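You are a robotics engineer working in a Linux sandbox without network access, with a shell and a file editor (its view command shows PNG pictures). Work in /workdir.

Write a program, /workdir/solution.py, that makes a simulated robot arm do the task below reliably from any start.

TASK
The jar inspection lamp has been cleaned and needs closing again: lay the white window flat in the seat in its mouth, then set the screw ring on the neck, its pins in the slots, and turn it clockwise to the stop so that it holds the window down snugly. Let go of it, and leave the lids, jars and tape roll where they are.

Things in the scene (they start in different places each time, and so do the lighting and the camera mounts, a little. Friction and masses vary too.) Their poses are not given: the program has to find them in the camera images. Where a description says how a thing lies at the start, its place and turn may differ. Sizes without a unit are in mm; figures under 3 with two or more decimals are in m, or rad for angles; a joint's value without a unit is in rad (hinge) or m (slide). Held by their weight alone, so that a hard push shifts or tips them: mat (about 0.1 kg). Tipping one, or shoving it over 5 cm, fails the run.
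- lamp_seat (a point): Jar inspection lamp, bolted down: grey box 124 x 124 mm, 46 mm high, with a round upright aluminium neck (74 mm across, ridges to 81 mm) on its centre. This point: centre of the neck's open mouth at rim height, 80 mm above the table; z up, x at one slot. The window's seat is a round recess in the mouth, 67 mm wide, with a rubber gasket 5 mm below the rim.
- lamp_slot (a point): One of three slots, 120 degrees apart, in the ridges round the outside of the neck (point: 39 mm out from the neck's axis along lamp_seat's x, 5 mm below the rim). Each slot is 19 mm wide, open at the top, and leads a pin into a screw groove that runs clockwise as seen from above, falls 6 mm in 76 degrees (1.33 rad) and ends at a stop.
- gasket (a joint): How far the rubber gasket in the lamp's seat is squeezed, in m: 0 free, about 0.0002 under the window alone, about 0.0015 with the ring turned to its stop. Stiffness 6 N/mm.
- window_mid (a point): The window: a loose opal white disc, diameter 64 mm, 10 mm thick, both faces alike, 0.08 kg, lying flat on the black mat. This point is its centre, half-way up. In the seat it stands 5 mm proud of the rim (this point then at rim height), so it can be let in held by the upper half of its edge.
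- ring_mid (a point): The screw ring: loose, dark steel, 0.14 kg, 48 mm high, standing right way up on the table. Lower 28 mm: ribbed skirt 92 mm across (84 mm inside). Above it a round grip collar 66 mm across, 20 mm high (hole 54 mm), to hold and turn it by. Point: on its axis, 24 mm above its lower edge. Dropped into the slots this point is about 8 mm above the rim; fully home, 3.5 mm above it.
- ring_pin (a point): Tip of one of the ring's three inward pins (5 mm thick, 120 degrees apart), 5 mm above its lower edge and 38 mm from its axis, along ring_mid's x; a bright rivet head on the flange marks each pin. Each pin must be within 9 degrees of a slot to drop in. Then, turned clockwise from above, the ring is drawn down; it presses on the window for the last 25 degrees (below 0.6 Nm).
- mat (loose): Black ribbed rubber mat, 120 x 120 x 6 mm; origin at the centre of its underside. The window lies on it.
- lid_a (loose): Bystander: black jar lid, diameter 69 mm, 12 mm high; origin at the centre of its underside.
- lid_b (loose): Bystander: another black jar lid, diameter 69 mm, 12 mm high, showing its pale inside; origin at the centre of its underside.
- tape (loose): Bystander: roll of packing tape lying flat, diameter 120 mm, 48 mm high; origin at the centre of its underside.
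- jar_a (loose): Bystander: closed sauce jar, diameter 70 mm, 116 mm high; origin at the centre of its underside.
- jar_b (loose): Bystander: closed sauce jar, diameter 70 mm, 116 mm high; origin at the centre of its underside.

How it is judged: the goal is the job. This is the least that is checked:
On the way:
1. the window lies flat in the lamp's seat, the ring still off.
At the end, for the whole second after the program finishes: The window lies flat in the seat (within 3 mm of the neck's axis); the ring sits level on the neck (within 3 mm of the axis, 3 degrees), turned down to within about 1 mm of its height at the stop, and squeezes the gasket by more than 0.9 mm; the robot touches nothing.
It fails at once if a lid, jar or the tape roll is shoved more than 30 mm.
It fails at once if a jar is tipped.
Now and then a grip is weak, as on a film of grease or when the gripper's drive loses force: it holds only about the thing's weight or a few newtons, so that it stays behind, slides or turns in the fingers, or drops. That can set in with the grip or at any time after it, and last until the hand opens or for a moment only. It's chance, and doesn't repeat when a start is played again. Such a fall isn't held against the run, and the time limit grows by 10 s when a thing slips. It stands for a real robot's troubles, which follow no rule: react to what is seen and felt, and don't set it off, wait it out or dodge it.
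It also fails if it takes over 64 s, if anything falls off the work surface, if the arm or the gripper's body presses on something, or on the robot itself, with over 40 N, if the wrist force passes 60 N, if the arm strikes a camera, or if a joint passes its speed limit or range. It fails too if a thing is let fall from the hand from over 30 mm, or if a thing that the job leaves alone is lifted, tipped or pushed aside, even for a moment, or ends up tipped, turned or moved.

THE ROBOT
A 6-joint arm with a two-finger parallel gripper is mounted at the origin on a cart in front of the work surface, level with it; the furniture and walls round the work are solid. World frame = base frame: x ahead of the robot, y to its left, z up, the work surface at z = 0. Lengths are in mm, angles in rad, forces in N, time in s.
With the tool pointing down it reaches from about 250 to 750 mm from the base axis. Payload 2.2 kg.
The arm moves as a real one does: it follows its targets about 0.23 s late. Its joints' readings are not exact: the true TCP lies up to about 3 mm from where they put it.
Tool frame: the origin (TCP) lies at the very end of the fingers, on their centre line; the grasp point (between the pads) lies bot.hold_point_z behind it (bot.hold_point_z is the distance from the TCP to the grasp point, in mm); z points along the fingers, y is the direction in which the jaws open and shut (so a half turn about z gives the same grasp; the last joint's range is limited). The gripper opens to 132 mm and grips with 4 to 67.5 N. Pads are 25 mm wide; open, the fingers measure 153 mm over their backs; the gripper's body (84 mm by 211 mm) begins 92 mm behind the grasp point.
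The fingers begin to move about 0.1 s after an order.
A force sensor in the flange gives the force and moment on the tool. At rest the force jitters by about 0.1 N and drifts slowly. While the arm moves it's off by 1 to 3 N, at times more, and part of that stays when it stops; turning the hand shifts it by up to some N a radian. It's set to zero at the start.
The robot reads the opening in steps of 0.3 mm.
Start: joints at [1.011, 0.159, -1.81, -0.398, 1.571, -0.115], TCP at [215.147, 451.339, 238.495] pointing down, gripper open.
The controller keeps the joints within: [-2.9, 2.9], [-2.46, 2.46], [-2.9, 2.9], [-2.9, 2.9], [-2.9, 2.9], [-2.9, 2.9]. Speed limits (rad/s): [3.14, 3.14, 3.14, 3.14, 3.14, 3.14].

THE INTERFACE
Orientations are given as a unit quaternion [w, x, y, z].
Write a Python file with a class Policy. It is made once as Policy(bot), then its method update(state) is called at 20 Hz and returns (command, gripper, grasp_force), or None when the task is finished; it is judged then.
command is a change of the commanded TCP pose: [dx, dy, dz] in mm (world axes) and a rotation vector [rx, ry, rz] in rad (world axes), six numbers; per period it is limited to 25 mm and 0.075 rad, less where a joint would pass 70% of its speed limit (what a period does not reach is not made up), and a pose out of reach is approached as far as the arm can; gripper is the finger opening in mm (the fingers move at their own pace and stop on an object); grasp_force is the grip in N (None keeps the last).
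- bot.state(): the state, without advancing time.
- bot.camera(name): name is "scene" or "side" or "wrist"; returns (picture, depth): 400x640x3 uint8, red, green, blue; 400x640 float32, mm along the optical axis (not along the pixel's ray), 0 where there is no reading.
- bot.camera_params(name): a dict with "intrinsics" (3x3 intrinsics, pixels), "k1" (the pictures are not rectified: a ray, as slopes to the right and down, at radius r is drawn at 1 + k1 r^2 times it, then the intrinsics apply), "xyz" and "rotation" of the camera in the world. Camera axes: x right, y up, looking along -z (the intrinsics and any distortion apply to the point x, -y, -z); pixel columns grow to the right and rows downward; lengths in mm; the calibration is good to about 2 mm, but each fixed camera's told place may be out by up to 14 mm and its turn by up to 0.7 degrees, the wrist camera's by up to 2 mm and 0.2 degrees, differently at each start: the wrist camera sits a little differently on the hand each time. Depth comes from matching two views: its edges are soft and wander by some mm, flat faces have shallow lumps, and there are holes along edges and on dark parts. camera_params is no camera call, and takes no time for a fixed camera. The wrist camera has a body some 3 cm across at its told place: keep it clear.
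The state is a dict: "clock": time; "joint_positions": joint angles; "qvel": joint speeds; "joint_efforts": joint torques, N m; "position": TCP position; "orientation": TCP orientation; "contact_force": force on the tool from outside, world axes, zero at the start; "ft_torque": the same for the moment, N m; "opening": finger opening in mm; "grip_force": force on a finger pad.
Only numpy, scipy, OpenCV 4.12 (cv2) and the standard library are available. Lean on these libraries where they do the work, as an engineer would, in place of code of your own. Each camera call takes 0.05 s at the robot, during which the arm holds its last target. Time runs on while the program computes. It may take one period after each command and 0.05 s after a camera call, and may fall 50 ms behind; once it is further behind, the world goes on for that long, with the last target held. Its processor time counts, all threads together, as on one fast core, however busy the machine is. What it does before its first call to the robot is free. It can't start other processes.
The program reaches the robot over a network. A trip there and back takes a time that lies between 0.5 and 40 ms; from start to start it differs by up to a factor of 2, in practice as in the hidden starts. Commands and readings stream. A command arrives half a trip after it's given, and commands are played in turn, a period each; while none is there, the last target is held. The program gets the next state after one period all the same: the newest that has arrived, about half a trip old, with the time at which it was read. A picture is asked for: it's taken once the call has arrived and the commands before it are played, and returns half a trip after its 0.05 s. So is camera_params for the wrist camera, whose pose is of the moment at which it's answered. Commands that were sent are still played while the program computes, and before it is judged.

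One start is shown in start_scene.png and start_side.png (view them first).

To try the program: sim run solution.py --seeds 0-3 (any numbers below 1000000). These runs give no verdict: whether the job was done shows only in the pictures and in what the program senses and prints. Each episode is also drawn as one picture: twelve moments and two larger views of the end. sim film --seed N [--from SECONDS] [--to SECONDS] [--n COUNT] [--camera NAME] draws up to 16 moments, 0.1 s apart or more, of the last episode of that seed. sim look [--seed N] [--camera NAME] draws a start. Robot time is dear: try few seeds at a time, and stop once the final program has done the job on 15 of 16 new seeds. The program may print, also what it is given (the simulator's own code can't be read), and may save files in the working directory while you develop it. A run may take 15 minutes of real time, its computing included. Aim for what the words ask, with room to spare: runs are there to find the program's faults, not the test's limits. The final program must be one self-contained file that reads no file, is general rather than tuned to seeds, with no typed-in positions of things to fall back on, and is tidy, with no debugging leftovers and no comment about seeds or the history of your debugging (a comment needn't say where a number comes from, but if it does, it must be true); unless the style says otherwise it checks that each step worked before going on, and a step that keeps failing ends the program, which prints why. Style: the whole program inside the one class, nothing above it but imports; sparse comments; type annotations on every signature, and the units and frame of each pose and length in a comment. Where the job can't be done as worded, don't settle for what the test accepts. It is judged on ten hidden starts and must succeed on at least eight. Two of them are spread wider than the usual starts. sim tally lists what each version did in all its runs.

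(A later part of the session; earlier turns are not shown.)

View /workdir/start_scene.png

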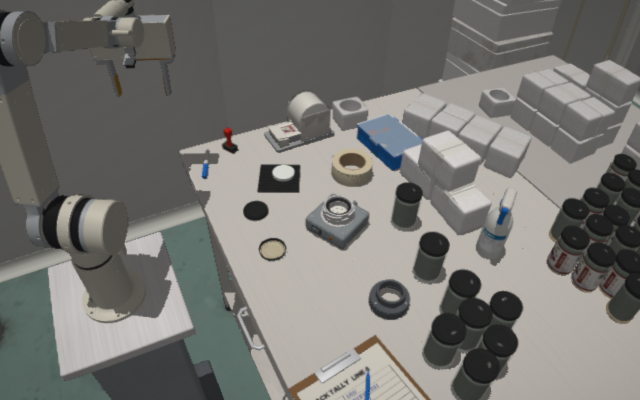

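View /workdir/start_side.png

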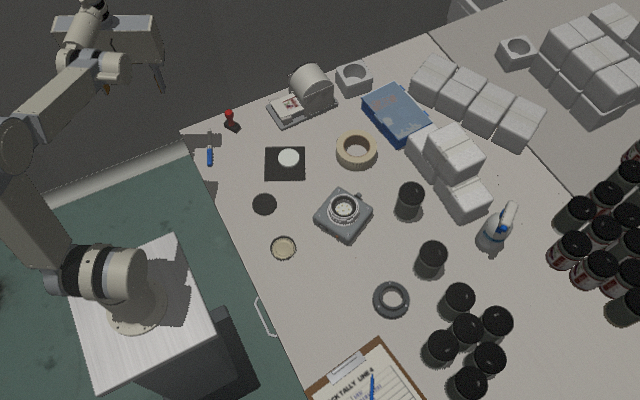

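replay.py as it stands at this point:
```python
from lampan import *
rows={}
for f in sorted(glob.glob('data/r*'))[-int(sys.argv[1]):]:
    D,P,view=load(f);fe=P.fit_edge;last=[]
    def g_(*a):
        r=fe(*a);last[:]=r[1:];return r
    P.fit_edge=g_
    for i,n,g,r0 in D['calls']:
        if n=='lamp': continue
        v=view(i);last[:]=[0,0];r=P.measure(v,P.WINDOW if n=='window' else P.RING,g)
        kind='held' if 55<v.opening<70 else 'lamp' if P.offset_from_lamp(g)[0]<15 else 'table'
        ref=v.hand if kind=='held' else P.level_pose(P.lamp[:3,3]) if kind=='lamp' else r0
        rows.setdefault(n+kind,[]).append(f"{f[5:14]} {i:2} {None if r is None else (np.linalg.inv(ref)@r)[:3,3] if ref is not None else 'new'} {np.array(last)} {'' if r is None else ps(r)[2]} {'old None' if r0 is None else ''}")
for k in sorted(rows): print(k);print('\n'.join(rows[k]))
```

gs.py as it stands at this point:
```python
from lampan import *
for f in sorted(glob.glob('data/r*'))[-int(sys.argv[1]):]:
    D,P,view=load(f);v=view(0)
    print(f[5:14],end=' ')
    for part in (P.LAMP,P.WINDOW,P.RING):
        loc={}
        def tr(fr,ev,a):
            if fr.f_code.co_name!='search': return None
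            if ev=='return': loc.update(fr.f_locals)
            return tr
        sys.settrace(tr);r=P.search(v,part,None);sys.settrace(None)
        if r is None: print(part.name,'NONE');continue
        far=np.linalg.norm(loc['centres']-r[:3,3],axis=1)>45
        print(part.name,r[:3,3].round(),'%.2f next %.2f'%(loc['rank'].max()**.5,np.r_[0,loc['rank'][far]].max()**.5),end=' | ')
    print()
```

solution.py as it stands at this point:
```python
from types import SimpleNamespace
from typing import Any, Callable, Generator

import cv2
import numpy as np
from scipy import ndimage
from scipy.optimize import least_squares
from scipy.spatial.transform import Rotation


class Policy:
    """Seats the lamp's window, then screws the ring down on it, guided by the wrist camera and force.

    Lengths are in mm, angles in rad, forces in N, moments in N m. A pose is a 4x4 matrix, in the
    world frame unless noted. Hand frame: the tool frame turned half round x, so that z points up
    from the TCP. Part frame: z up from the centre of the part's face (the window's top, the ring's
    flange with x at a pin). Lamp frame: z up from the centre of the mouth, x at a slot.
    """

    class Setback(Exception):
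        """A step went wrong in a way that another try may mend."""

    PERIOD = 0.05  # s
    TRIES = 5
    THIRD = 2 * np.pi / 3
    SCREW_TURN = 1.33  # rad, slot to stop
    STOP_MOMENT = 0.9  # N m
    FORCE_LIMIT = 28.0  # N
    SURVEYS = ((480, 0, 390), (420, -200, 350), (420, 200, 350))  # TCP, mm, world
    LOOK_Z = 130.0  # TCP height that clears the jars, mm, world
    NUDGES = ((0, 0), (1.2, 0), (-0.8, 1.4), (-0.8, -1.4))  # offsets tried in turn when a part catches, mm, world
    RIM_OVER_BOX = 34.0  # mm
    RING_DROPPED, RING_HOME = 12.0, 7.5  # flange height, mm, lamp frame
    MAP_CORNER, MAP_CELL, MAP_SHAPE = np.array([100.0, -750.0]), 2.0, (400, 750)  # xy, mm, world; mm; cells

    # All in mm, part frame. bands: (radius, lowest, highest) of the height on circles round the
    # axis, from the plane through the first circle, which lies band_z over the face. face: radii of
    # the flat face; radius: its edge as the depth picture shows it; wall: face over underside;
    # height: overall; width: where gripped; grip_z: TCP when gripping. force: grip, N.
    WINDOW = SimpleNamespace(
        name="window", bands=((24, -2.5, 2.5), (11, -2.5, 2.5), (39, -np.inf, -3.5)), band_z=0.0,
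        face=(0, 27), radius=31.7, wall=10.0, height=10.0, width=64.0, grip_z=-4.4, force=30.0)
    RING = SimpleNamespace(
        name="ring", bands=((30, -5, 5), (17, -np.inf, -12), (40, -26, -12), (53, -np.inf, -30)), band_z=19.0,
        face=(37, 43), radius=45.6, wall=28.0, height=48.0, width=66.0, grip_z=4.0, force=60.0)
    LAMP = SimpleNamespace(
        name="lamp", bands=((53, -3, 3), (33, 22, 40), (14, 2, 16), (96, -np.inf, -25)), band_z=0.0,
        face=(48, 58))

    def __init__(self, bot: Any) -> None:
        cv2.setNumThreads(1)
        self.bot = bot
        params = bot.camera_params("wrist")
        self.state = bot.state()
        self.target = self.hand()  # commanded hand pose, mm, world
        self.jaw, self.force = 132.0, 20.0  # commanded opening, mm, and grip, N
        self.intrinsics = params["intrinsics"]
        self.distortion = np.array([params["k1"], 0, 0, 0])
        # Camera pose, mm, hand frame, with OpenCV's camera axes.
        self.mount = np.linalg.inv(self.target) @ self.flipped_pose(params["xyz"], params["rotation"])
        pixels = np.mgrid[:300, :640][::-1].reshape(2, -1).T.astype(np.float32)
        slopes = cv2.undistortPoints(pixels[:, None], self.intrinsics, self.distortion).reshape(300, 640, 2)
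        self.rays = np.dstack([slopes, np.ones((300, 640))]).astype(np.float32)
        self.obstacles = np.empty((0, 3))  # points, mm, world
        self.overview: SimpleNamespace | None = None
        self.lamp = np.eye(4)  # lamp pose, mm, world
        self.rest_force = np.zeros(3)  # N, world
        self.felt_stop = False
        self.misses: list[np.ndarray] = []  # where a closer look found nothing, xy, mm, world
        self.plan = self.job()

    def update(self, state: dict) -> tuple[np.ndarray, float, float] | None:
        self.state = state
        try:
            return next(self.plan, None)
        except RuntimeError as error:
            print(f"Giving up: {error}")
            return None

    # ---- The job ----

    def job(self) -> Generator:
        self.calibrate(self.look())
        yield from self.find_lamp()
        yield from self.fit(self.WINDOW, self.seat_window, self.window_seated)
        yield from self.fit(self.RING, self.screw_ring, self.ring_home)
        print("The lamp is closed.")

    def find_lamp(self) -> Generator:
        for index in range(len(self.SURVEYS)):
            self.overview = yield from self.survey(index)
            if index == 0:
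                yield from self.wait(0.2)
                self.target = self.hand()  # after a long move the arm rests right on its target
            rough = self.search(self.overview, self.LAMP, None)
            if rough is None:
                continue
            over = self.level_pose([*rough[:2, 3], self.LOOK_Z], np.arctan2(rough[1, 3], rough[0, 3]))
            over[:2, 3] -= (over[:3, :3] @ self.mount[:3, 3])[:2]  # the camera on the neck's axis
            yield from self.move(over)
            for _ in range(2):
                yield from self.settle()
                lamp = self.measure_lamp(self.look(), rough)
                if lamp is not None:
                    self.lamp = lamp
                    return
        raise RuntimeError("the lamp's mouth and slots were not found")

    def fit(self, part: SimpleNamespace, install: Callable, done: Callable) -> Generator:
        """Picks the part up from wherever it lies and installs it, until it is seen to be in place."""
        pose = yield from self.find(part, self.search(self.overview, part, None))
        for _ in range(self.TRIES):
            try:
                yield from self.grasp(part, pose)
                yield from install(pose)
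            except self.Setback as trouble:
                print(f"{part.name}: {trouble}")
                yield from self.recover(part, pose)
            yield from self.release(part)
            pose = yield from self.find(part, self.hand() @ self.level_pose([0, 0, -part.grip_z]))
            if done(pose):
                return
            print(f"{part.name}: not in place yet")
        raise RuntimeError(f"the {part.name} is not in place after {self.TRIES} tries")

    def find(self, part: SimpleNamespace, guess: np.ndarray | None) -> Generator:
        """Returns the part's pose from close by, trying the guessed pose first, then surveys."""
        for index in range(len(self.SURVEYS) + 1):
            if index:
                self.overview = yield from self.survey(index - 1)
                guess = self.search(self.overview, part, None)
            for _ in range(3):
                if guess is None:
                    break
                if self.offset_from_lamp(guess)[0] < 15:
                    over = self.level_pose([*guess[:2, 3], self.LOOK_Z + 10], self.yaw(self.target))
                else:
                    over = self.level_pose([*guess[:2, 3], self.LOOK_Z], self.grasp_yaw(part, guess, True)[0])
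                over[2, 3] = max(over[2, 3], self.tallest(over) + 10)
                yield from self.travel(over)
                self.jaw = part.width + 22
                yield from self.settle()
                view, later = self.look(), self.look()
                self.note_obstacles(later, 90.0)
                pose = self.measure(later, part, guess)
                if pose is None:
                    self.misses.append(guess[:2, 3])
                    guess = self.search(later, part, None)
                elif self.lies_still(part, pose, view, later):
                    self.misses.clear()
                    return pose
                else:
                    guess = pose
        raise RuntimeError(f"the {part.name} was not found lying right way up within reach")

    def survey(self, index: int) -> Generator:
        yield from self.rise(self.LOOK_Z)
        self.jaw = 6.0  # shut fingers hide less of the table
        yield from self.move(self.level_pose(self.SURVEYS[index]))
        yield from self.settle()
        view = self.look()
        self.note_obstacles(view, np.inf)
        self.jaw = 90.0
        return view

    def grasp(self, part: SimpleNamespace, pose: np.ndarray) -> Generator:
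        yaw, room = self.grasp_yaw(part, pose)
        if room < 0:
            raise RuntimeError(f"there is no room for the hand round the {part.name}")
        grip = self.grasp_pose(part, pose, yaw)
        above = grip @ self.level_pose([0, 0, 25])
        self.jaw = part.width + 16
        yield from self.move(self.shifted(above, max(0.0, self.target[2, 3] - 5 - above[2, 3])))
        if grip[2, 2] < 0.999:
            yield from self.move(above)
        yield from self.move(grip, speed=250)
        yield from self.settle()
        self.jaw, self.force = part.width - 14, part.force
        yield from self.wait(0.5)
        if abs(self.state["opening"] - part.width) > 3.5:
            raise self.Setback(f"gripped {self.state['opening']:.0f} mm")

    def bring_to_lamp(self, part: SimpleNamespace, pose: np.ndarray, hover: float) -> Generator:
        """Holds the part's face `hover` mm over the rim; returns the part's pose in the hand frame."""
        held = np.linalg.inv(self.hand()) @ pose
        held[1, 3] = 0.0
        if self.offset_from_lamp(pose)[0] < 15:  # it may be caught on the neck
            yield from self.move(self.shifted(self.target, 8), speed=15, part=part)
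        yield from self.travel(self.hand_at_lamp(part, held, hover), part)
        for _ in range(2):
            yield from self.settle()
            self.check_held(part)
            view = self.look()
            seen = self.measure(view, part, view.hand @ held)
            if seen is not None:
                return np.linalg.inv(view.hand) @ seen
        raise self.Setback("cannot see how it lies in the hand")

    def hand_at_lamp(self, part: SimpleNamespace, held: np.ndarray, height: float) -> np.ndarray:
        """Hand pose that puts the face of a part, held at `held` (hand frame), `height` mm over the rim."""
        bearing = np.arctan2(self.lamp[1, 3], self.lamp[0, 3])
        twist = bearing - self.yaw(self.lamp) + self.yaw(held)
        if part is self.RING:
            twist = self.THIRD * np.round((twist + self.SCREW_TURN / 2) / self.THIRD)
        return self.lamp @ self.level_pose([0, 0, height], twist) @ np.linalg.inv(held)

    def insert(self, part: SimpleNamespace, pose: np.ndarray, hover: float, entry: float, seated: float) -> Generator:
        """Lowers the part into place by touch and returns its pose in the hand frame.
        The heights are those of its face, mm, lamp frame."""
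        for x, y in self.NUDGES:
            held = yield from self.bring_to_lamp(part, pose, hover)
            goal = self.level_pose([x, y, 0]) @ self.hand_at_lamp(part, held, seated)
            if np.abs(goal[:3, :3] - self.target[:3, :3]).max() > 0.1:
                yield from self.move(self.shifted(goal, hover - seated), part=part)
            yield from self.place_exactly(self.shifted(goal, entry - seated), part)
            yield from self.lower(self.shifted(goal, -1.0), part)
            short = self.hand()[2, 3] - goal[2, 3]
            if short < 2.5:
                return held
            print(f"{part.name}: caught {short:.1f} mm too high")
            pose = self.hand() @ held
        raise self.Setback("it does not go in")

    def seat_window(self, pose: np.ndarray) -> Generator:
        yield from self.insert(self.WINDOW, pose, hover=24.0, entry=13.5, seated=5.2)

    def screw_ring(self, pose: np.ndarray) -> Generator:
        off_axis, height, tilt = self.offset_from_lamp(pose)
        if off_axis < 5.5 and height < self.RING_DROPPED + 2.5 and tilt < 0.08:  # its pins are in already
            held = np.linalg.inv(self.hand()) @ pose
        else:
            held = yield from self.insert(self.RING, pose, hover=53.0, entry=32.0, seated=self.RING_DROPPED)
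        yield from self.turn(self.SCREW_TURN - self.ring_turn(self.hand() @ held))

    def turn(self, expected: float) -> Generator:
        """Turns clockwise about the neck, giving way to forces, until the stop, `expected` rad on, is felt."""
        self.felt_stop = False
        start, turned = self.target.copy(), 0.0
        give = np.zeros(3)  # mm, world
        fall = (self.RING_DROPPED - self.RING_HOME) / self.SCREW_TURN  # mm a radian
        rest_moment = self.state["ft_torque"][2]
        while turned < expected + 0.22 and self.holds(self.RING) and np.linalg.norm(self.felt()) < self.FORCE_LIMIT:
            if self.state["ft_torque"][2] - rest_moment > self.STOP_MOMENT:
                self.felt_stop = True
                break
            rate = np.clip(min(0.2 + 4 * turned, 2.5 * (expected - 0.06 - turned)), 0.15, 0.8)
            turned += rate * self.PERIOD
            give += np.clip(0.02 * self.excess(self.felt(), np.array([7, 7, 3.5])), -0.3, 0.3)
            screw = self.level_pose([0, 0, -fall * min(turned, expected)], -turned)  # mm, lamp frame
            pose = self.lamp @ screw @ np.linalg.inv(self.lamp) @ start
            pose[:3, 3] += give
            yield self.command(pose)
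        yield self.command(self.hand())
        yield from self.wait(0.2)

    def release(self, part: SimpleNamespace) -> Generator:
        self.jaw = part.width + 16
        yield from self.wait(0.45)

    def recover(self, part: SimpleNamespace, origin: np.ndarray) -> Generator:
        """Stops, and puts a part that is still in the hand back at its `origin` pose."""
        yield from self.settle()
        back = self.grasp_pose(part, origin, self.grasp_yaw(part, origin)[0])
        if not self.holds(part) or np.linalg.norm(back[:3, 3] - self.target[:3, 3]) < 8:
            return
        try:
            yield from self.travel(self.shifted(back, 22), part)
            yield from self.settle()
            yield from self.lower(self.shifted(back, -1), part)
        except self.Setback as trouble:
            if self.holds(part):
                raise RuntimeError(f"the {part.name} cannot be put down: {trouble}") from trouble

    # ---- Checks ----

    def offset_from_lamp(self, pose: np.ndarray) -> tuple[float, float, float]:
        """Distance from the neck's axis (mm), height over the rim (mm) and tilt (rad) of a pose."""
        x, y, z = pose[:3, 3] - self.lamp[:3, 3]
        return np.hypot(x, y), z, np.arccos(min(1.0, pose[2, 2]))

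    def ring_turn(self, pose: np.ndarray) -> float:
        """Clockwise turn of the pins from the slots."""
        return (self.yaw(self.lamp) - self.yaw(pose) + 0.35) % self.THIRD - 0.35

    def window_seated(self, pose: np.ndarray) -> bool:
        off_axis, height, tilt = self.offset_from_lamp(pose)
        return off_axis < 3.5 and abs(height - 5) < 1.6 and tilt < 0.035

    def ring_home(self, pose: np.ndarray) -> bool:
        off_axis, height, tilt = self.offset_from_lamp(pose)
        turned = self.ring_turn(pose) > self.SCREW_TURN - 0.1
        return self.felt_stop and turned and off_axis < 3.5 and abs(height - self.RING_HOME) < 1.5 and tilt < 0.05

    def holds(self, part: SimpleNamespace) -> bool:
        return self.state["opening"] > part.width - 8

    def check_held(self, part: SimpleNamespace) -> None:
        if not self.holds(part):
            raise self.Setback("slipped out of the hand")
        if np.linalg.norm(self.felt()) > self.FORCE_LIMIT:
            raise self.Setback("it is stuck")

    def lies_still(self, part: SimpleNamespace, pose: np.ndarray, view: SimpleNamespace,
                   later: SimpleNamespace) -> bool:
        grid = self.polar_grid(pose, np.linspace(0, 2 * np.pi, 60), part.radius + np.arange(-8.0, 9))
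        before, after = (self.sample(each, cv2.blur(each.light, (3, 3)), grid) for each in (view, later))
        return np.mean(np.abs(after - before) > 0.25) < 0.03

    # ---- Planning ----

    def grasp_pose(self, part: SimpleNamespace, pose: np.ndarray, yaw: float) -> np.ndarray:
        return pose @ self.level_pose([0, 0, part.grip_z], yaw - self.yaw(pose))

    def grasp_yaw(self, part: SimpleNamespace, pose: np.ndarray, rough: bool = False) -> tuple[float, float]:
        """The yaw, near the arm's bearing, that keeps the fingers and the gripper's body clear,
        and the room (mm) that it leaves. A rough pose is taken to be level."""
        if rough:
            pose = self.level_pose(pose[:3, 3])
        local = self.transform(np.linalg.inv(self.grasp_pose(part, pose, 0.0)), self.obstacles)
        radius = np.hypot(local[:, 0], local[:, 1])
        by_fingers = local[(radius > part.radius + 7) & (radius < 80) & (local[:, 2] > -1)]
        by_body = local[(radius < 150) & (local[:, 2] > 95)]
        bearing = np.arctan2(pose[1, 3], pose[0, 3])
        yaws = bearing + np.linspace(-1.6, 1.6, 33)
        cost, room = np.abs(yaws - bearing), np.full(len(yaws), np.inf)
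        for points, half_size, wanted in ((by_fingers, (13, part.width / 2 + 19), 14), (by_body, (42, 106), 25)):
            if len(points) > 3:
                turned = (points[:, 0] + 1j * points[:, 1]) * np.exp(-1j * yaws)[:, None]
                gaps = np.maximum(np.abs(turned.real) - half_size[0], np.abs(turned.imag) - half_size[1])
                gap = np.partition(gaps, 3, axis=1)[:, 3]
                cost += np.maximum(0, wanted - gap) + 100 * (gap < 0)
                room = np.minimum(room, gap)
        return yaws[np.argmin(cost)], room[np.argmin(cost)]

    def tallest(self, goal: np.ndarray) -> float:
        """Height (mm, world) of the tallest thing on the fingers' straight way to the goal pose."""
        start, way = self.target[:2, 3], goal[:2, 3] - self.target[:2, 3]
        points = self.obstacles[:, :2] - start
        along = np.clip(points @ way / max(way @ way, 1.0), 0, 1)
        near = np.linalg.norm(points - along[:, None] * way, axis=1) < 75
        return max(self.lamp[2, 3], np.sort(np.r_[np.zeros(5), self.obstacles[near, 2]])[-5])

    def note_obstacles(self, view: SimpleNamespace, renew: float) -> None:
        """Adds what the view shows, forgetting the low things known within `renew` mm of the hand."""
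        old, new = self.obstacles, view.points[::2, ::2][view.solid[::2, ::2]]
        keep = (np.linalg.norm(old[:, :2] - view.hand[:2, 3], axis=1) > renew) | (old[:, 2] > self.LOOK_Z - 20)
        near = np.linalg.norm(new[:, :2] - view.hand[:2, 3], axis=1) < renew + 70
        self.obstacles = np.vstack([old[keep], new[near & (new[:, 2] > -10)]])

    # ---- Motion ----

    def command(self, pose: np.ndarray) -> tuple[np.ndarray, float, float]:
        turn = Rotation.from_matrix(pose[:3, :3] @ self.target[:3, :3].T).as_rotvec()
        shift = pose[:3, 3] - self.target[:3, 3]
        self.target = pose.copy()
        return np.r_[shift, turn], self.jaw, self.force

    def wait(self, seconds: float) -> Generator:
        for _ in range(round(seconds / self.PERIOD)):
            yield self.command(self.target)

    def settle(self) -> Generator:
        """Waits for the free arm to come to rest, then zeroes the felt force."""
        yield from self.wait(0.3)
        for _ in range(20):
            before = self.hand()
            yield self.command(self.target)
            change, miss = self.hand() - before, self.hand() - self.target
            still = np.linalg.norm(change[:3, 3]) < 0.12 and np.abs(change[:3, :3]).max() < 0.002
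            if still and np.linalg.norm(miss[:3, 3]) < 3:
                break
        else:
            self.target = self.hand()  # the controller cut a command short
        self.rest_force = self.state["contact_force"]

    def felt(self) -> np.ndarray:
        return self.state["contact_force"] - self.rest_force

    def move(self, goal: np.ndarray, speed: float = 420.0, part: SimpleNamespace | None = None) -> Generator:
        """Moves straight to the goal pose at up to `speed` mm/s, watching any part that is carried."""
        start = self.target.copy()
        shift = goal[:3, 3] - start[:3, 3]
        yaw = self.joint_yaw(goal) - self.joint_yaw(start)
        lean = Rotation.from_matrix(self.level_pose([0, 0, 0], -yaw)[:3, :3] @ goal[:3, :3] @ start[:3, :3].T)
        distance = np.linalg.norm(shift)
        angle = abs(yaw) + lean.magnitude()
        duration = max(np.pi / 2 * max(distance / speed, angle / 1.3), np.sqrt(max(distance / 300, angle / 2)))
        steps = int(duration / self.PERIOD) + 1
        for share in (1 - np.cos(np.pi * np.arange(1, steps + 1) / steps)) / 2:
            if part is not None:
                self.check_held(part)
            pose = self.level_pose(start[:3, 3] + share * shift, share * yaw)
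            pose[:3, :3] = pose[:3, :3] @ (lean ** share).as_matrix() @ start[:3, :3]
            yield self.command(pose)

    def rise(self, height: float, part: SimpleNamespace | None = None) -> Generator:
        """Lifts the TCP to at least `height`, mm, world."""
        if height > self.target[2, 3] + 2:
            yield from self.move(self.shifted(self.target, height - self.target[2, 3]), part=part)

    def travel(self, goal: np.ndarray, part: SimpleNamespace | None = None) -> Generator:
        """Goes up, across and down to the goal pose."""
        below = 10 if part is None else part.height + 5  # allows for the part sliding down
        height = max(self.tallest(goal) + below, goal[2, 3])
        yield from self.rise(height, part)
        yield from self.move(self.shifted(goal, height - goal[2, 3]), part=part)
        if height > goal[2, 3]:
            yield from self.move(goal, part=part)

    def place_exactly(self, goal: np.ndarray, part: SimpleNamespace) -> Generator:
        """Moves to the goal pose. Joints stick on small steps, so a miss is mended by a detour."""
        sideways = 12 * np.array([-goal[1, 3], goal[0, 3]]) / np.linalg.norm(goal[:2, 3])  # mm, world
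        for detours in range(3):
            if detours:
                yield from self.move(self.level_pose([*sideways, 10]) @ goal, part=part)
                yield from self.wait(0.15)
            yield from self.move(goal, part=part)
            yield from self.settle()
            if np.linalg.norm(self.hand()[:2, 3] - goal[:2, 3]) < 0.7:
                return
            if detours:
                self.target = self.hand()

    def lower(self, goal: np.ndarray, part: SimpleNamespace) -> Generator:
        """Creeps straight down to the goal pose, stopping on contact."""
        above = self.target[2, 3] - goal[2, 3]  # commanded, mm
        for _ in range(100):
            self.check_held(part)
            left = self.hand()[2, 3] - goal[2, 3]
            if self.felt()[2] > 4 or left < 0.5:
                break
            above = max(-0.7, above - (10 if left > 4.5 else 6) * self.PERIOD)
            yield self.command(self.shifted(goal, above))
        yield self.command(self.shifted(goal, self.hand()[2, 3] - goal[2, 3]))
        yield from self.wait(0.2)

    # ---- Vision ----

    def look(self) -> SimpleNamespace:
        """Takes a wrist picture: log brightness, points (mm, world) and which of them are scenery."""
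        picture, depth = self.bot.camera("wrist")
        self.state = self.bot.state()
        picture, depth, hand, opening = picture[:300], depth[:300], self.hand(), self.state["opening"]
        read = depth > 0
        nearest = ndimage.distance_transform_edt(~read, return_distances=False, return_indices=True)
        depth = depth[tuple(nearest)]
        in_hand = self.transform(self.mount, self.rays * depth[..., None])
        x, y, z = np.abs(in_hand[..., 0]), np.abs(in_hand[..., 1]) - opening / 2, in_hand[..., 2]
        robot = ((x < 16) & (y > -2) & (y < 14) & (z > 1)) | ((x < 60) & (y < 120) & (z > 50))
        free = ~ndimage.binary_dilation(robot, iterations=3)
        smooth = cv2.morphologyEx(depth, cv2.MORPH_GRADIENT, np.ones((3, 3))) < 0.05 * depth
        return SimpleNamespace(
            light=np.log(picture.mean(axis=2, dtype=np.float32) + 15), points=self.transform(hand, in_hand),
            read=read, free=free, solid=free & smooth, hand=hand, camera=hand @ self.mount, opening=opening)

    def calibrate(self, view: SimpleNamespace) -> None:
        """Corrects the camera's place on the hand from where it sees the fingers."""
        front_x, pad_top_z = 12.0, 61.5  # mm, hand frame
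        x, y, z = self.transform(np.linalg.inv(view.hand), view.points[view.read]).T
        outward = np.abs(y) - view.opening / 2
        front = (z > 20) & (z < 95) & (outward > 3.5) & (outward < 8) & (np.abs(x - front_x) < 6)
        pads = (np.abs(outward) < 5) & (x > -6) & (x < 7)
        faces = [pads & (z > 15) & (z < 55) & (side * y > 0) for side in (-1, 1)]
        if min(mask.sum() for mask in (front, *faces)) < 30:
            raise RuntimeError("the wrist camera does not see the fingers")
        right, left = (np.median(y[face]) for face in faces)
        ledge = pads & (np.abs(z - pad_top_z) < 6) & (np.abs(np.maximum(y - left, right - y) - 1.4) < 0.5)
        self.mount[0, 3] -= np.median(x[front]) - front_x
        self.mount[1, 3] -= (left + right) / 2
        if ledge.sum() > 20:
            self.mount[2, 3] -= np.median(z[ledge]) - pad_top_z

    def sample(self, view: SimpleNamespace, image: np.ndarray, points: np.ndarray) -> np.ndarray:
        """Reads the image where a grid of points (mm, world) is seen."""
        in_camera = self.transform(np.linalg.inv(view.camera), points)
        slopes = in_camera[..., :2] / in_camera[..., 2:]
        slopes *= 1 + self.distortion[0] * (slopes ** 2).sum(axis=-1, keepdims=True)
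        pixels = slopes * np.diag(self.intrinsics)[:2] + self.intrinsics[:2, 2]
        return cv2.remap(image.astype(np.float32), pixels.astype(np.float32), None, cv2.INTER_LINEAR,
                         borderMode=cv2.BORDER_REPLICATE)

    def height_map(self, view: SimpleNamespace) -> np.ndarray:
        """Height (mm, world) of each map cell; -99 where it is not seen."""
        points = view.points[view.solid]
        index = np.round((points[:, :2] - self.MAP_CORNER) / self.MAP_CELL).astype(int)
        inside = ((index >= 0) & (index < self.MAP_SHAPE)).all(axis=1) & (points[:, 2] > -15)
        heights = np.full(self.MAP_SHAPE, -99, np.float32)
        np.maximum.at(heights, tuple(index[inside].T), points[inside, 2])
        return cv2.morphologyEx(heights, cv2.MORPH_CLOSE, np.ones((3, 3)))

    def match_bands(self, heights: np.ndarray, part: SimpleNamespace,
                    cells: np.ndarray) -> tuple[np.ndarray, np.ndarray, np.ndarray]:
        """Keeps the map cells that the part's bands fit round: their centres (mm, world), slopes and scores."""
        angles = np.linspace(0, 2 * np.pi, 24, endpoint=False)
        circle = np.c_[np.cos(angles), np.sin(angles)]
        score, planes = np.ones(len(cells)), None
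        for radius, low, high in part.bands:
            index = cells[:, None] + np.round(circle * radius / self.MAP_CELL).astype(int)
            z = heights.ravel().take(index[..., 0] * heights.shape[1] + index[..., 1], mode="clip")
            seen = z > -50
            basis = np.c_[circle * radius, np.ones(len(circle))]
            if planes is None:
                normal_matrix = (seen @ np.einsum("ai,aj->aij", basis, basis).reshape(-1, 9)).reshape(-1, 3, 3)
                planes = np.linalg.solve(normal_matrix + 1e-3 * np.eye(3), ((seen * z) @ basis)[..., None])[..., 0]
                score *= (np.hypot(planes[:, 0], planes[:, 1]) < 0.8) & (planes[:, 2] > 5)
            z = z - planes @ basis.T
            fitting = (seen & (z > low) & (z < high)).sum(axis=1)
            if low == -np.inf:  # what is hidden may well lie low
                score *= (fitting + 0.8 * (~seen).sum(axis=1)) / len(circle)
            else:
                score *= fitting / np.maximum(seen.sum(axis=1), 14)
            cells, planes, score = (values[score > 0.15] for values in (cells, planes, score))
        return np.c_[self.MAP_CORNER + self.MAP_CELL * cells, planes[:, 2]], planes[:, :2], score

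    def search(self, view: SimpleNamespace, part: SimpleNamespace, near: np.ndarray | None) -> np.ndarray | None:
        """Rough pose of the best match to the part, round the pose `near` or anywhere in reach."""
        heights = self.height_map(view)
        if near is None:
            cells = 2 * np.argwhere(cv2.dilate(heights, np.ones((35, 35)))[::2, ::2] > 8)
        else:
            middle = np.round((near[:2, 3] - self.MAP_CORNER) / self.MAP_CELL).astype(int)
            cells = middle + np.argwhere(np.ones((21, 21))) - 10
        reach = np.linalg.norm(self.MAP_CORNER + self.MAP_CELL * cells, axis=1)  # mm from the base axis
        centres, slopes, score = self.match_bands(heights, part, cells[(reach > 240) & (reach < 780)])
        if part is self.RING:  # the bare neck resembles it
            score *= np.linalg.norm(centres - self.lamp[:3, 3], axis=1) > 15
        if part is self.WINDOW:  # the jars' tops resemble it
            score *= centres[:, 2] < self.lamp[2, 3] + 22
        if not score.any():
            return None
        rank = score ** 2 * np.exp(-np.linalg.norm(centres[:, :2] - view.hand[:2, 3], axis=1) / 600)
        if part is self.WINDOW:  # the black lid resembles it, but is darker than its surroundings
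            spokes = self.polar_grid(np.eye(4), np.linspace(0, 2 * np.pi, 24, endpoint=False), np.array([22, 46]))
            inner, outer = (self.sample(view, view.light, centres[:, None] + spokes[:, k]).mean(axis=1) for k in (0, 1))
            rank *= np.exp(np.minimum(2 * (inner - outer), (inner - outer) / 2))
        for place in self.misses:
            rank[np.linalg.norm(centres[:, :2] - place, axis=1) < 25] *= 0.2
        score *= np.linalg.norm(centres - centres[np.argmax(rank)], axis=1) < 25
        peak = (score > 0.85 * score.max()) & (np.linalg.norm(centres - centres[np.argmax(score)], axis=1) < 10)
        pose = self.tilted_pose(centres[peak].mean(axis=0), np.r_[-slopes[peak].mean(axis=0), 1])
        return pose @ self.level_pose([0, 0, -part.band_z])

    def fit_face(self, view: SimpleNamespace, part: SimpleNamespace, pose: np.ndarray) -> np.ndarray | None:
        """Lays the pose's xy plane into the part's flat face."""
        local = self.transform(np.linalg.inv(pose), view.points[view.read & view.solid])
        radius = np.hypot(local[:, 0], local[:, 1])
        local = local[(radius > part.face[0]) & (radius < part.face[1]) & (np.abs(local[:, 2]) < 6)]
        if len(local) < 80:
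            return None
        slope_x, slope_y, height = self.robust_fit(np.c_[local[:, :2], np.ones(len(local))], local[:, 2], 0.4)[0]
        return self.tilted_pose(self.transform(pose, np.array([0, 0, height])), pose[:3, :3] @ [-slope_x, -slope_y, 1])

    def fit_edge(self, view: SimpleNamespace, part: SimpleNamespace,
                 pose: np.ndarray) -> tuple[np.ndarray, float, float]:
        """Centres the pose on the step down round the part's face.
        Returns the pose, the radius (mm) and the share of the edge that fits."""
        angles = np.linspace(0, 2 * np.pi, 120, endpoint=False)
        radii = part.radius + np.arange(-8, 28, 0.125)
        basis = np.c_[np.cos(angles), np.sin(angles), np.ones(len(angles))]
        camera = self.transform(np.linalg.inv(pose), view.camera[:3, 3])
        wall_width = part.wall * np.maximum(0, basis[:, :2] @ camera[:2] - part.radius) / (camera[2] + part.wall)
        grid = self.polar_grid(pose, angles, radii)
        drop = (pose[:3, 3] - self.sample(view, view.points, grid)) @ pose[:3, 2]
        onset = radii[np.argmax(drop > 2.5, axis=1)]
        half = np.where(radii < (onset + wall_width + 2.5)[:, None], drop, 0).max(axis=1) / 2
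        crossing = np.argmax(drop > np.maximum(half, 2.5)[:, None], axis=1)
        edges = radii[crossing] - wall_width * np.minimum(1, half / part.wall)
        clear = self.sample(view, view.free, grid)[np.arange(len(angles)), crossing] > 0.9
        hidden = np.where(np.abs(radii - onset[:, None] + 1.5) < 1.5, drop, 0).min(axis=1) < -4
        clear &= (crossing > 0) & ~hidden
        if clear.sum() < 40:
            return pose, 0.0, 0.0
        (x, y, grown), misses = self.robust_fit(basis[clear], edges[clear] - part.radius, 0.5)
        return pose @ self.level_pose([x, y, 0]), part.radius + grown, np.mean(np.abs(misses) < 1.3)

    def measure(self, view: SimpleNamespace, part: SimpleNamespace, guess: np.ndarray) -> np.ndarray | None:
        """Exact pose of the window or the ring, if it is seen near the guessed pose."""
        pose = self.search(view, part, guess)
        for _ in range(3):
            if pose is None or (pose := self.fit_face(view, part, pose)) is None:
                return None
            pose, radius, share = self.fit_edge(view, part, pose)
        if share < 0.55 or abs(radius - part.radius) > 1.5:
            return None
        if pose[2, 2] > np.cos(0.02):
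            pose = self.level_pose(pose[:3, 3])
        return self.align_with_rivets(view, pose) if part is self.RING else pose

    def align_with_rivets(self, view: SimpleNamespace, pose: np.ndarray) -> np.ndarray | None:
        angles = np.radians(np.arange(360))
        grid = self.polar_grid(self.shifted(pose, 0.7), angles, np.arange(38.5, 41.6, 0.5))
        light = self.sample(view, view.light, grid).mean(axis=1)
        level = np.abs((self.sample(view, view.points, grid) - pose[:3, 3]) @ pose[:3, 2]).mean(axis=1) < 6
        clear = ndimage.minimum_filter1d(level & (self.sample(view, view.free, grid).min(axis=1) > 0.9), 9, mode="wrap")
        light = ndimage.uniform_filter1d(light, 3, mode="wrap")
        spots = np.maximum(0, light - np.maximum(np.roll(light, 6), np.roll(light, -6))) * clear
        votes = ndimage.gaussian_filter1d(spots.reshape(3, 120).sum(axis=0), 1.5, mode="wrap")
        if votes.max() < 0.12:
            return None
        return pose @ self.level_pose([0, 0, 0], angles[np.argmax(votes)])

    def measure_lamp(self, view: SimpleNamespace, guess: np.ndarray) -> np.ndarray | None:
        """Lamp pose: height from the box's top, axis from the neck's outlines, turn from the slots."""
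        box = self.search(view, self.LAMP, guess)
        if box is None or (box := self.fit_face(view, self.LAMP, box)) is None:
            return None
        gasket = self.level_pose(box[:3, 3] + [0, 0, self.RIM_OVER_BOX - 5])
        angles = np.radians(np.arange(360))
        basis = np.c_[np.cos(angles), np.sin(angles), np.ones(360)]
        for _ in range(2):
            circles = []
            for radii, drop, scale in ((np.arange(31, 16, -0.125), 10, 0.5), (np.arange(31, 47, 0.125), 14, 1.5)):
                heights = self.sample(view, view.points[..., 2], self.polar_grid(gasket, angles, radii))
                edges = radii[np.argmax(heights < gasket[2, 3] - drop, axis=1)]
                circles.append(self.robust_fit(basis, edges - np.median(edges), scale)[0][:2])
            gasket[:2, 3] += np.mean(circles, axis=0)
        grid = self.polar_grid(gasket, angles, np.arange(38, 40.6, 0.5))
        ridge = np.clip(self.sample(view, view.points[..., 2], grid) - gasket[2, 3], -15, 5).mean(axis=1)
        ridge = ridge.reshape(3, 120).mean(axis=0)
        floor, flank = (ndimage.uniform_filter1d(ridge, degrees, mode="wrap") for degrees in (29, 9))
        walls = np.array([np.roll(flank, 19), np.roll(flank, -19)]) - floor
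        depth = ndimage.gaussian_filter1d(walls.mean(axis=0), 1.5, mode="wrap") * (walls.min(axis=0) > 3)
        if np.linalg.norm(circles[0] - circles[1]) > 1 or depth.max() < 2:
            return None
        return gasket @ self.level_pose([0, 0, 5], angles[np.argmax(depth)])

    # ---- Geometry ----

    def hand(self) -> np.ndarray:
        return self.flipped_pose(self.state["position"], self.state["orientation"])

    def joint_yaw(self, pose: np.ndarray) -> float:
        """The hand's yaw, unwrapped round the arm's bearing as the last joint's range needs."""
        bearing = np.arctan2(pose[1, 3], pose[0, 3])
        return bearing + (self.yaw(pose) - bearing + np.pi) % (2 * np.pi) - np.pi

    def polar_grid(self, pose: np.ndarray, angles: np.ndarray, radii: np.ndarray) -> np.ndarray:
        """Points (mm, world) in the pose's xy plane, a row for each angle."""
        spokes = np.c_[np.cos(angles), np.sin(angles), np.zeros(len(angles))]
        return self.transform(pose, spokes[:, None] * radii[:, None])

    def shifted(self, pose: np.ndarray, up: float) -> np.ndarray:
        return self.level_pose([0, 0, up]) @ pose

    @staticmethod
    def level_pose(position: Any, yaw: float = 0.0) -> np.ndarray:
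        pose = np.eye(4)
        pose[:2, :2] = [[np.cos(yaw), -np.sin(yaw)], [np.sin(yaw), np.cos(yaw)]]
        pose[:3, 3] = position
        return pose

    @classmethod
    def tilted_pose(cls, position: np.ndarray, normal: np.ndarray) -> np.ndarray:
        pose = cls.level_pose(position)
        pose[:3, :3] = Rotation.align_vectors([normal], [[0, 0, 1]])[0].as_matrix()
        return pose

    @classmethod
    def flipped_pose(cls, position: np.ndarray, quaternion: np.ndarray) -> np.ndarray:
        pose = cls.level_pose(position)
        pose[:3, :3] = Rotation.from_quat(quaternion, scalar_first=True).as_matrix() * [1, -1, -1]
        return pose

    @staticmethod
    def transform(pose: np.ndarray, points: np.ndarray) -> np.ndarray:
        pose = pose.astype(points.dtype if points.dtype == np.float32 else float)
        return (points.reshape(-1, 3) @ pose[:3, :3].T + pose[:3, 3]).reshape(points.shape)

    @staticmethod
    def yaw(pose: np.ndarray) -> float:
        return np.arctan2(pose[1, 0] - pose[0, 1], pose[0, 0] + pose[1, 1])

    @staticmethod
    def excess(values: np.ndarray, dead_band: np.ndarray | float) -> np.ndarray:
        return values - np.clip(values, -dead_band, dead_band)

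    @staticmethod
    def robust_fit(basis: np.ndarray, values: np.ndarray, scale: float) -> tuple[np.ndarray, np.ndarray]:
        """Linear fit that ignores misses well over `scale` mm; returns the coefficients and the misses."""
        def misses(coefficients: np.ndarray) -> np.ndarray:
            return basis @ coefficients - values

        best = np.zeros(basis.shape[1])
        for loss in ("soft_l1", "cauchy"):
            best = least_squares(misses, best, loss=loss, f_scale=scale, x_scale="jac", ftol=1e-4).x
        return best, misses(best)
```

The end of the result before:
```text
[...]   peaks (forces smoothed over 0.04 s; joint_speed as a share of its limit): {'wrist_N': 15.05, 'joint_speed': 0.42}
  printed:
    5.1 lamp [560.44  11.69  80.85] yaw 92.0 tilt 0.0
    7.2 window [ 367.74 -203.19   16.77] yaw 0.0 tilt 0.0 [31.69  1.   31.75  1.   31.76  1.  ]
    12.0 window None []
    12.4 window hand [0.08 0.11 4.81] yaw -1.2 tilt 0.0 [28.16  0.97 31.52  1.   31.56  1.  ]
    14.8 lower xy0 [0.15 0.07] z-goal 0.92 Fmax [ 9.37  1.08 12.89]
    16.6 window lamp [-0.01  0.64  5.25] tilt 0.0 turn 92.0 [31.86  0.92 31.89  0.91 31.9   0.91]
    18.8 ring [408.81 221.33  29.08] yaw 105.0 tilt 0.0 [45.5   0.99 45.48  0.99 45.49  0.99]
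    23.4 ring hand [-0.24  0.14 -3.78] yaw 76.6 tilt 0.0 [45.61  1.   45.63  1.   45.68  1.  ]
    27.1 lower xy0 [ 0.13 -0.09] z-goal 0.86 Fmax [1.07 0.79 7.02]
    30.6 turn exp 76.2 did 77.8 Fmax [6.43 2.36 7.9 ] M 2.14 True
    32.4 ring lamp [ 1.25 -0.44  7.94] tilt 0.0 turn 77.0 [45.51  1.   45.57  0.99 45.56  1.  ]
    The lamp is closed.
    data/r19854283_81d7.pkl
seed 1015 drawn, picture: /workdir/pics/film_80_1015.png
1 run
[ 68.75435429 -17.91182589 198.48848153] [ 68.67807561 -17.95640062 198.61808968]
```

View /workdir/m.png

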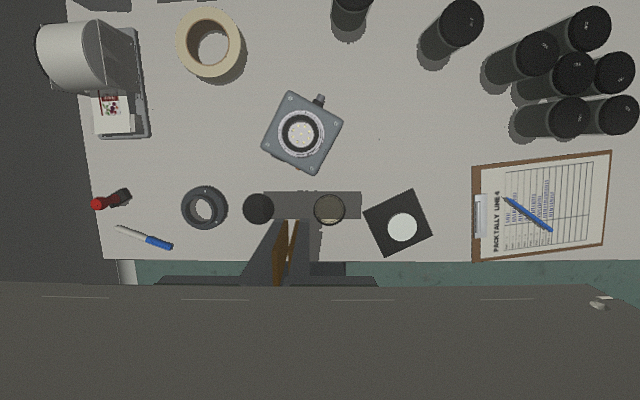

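```bash
cd /workdir; sed -i "s/if part is self.WINDOW:  # the jars' tops resemble it/if part is self.WINDOW and near is None:  # the jars' tops resemble it/" solution.py
python3 replay.py 32 2>&1 | grep -E " None \[|^[a-z]*$|Error|r19854283"; python3 gs.py 1; sim run solution.py --seeds 2000-2007 | grep -v drawn
```

```text
ringheld
r19854283 11 [-0.24  0.14 -3.78] [45.68  1.  ] 0.0 
ringlamp
r18484105 14 None [0 0]  old None
r19280922 12 None [0 0]  old None
r19854283 13 [ 1.25 -0.44  7.94] [45.56  1.  ] 0.0 
ringtable
r18632240 12 None [0 0]  old None
r19280952 12 None [0 0]  old None
r19854283 10 [0. 0. 0.] [45.49  0.99] 0.0 
windowheld
r19854283  5 [-0.02  0.13  4.75] [31.58  1.  ] 0.0 old None
r19854283  6 [0.09 0.09 4.81] [31.57  1.  ] 0.0 
windowlamp
r18484105  5 None [0 0]  old None
r19280956  5 None [0 0]  old None
r19854283  8 [-0.01  0.64  5.25] [31.9   0.91] 0.0 
windowtable
r19854283  4 [0. 0. 0.] [31.76  1.  ] 0.0 
r19854283 lamp NONE
window [588. 394.  39.] 0.44 next 0.35 | ring [410. 232.  13.] 0.17 next 0.00 | 
seed 2000: ran (32.17 s, 0.74 s of it while the program computed)
  peaks (forces smoothed over 0.04 s; joint_speed as a share of its limit): {'wrist_N': 16.89, 'joint_speed': 0.41}
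  printed:
    The lamp is closed.
seed 2001: ran (33.29 s, 0.76 s of it while the program computed)
  peaks (forces smoothed over 0.04 s; joint_speed as a share of its limit): {'wrist_N': 10.3, 'joint_speed': 0.47}
  printed:
    The lamp is closed.
seed 2002: ran (32.37 s, 0.6 s of it while the program computed)
  peaks (forces smoothed over 0.04 s; joint_speed as a share of its limit): {'wrist_N': 14.54, 'joint_speed': 0.37}
  printed:
    The lamp is closed.
seed 2003: ran (32.47 s, 0.78 s of it while the program computed)
  peaks (forces smoothed over 0.04 s; joint_speed as a share of its limit): {'wrist_N': 12.81, 'joint_speed': 0.42}
  printed:
    The lamp is closed.
seed 2004: ran (33.02 s, 0.62 s of it while the program computed)
  peaks (forces smoothed over 0.04 s; joint_speed as a share of its limit): {'wrist_N': 14.04, 'joint_speed': 0.4}
  printed:
    The lamp is closed.
seed 2005: ran (33.14 s, 0.69 s of it while the program computed)
  peaks (forces smoothed over 0.04 s; joint_speed as a share of its limit): {'wrist_N': 10.44, 'joint_speed': 0.4}
  printed:
    The lamp is closed.
seed 2006: ran (38.78 s, 0.89 s of it while the program computed)
  peaks (forces smoothed over 0.04 s; joint_speed as a share of its limit): {'wrist_N': 11.73, 'joint_speed': 0.38}
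  printed:
    ring: caught 3.7 mm too high
    The lamp is closed.
seed 2007: ran (32.77 s, 0.81 s of it while the program computed)
  peaks (forces smoothed over 0.04 s; joint_speed as a share of its limit): {'wrist_N': 6.12, 'joint_speed': 0.4}
  printed:
    The lamp is closed.
8 run
```

```bash
cd /workdir; sim run solution.py --seeds 2008-2015 | grep -v drawn; sim tally | tail -1; sim film --seed 2006 --from 22 --to 33 --n 12 --camera wrist; python3 - <<'E'
import cv2,glob,numpy as np
I=[]
for s in range(2000,2016):
    im=cv2.imread(sorted(glob.glob(f'pics/film_*_{s}.png'))[-1]);c=cv2.resize(im[780:1000,150:420],None,fx=1.6,fy=1.6,interpolation=2)
    I.append(cv2.putText(c,str(s),(5,22),0,.7,(0,0,255),2))
cv2.imwrite('m.png',np.vstack([np.hstack(I[i:i+4]) for i in range(0,16,4)]))
import ast
t=ast.parse(open('solution.py').read());print([type(n).__name__ for n in t.body])
print([f.name for f in ast.walk(t) if isinstance(f,ast.FunctionDef) and (f.returns is None or any(a.annotation is None and a.arg not in('self','cls') for a in f.args.args))])
E
```

View /workdir/m.png

```text
seed 2008: ran (39.34 s, 0.72 s of it while the program computed)
  peaks (forces smoothed over 0.04 s; joint_speed as a share of its limit): {'wrist_N': 15.37, 'joint_speed': 0.37}
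  printed:
    ring: not in place yet
    The lamp is closed.
seed 2009: ran (32.35 s, 0.58 s of it while the program computed)
  peaks (forces smoothed over 0.04 s; joint_speed as a share of its limit): {'wrist_N': 21.74, 'joint_speed': 0.42}
  printed:
    The lamp is closed.
seed 2010: ran (33.07 s, 0.61 s of it while the program computed)
  peaks (forces smoothed over 0.04 s; joint_speed as a share of its limit): {'wrist_N': 9.54, 'joint_speed': 0.42}
  printed:
    The lamp is closed.
seed 2011: ran (32.49 s, 0.66 s of it while the program computed)
  peaks (forces smoothed over 0.04 s; joint_speed as a share of its limit): {'wrist_N': 10.05, 'joint_speed': 0.4}
  printed:
    The lamp is closed.
seed 2012: ran (32.75 s, 0.57 s of it while the program computed)
  peaks (forces smoothed over 0.04 s; joint_speed as a share of its limit): {'wrist_N': 18.57, 'joint_speed': 0.42}
  printed:
    The lamp is closed.
seed 2013: ran (32.97 s, 0.5 s of it while the program computed)
  peaks (forces smoothed over 0.04 s; joint_speed as a share of its limit): {'wrist_N': 17.83, 'joint_speed': 0.42}
  printed:
    The lamp is closed.
seed 2014: ran (38.24 s, 0.57 s of it while the program computed)
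  peaks (forces smoothed over 0.04 s; joint_speed as a share of its limit): {'wrist_N': 8.21, 'joint_speed': 0.37}
  printed:
    window: slipped out of the hand
    window: not in place yet
    The lamp is closed.
seed 2015: ran (33.64 s, 0.71 s of it while the program computed)
  peaks (forces smoothed over 0.04 s; joint_speed as a share of its limit): {'wrist_N': 14.63, 'joint_speed': 0.41}
  printed:
    The lamp is closed.
8 run
version 22, solution.py as it stands: 16 runs, on seeds 2000-2015; peak wrist force 22 N, highest fall 0 mm, largest shift of a thing to be left alone 0 mm
picture: /workdir/pics/part_3_2006.png
['ImportFrom', 'ImportFrom', 'Import', 'Import', 'ImportFrom', 'ImportFrom', 'ImportFrom', 'ClassDef']
[]
```

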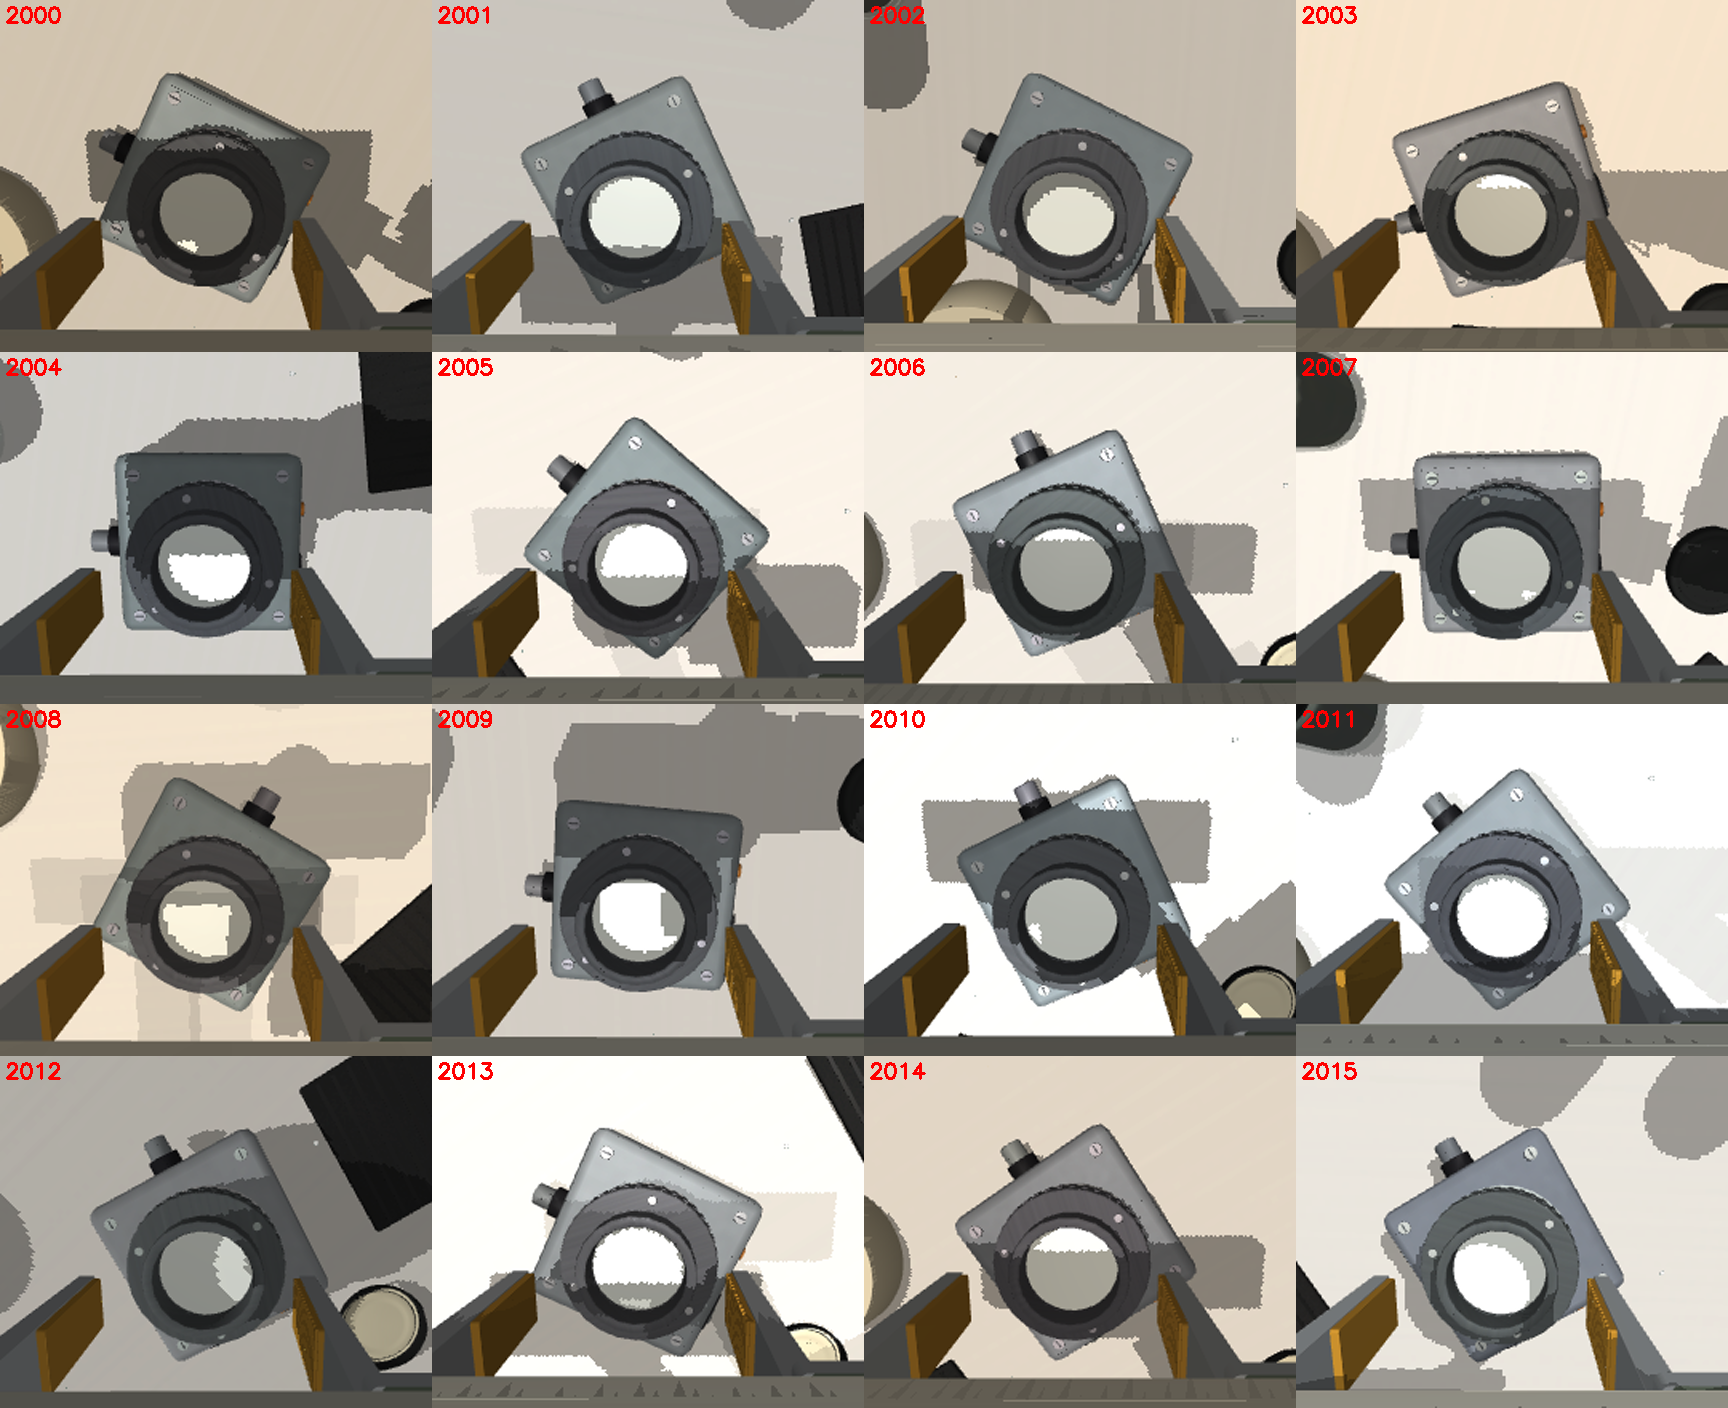

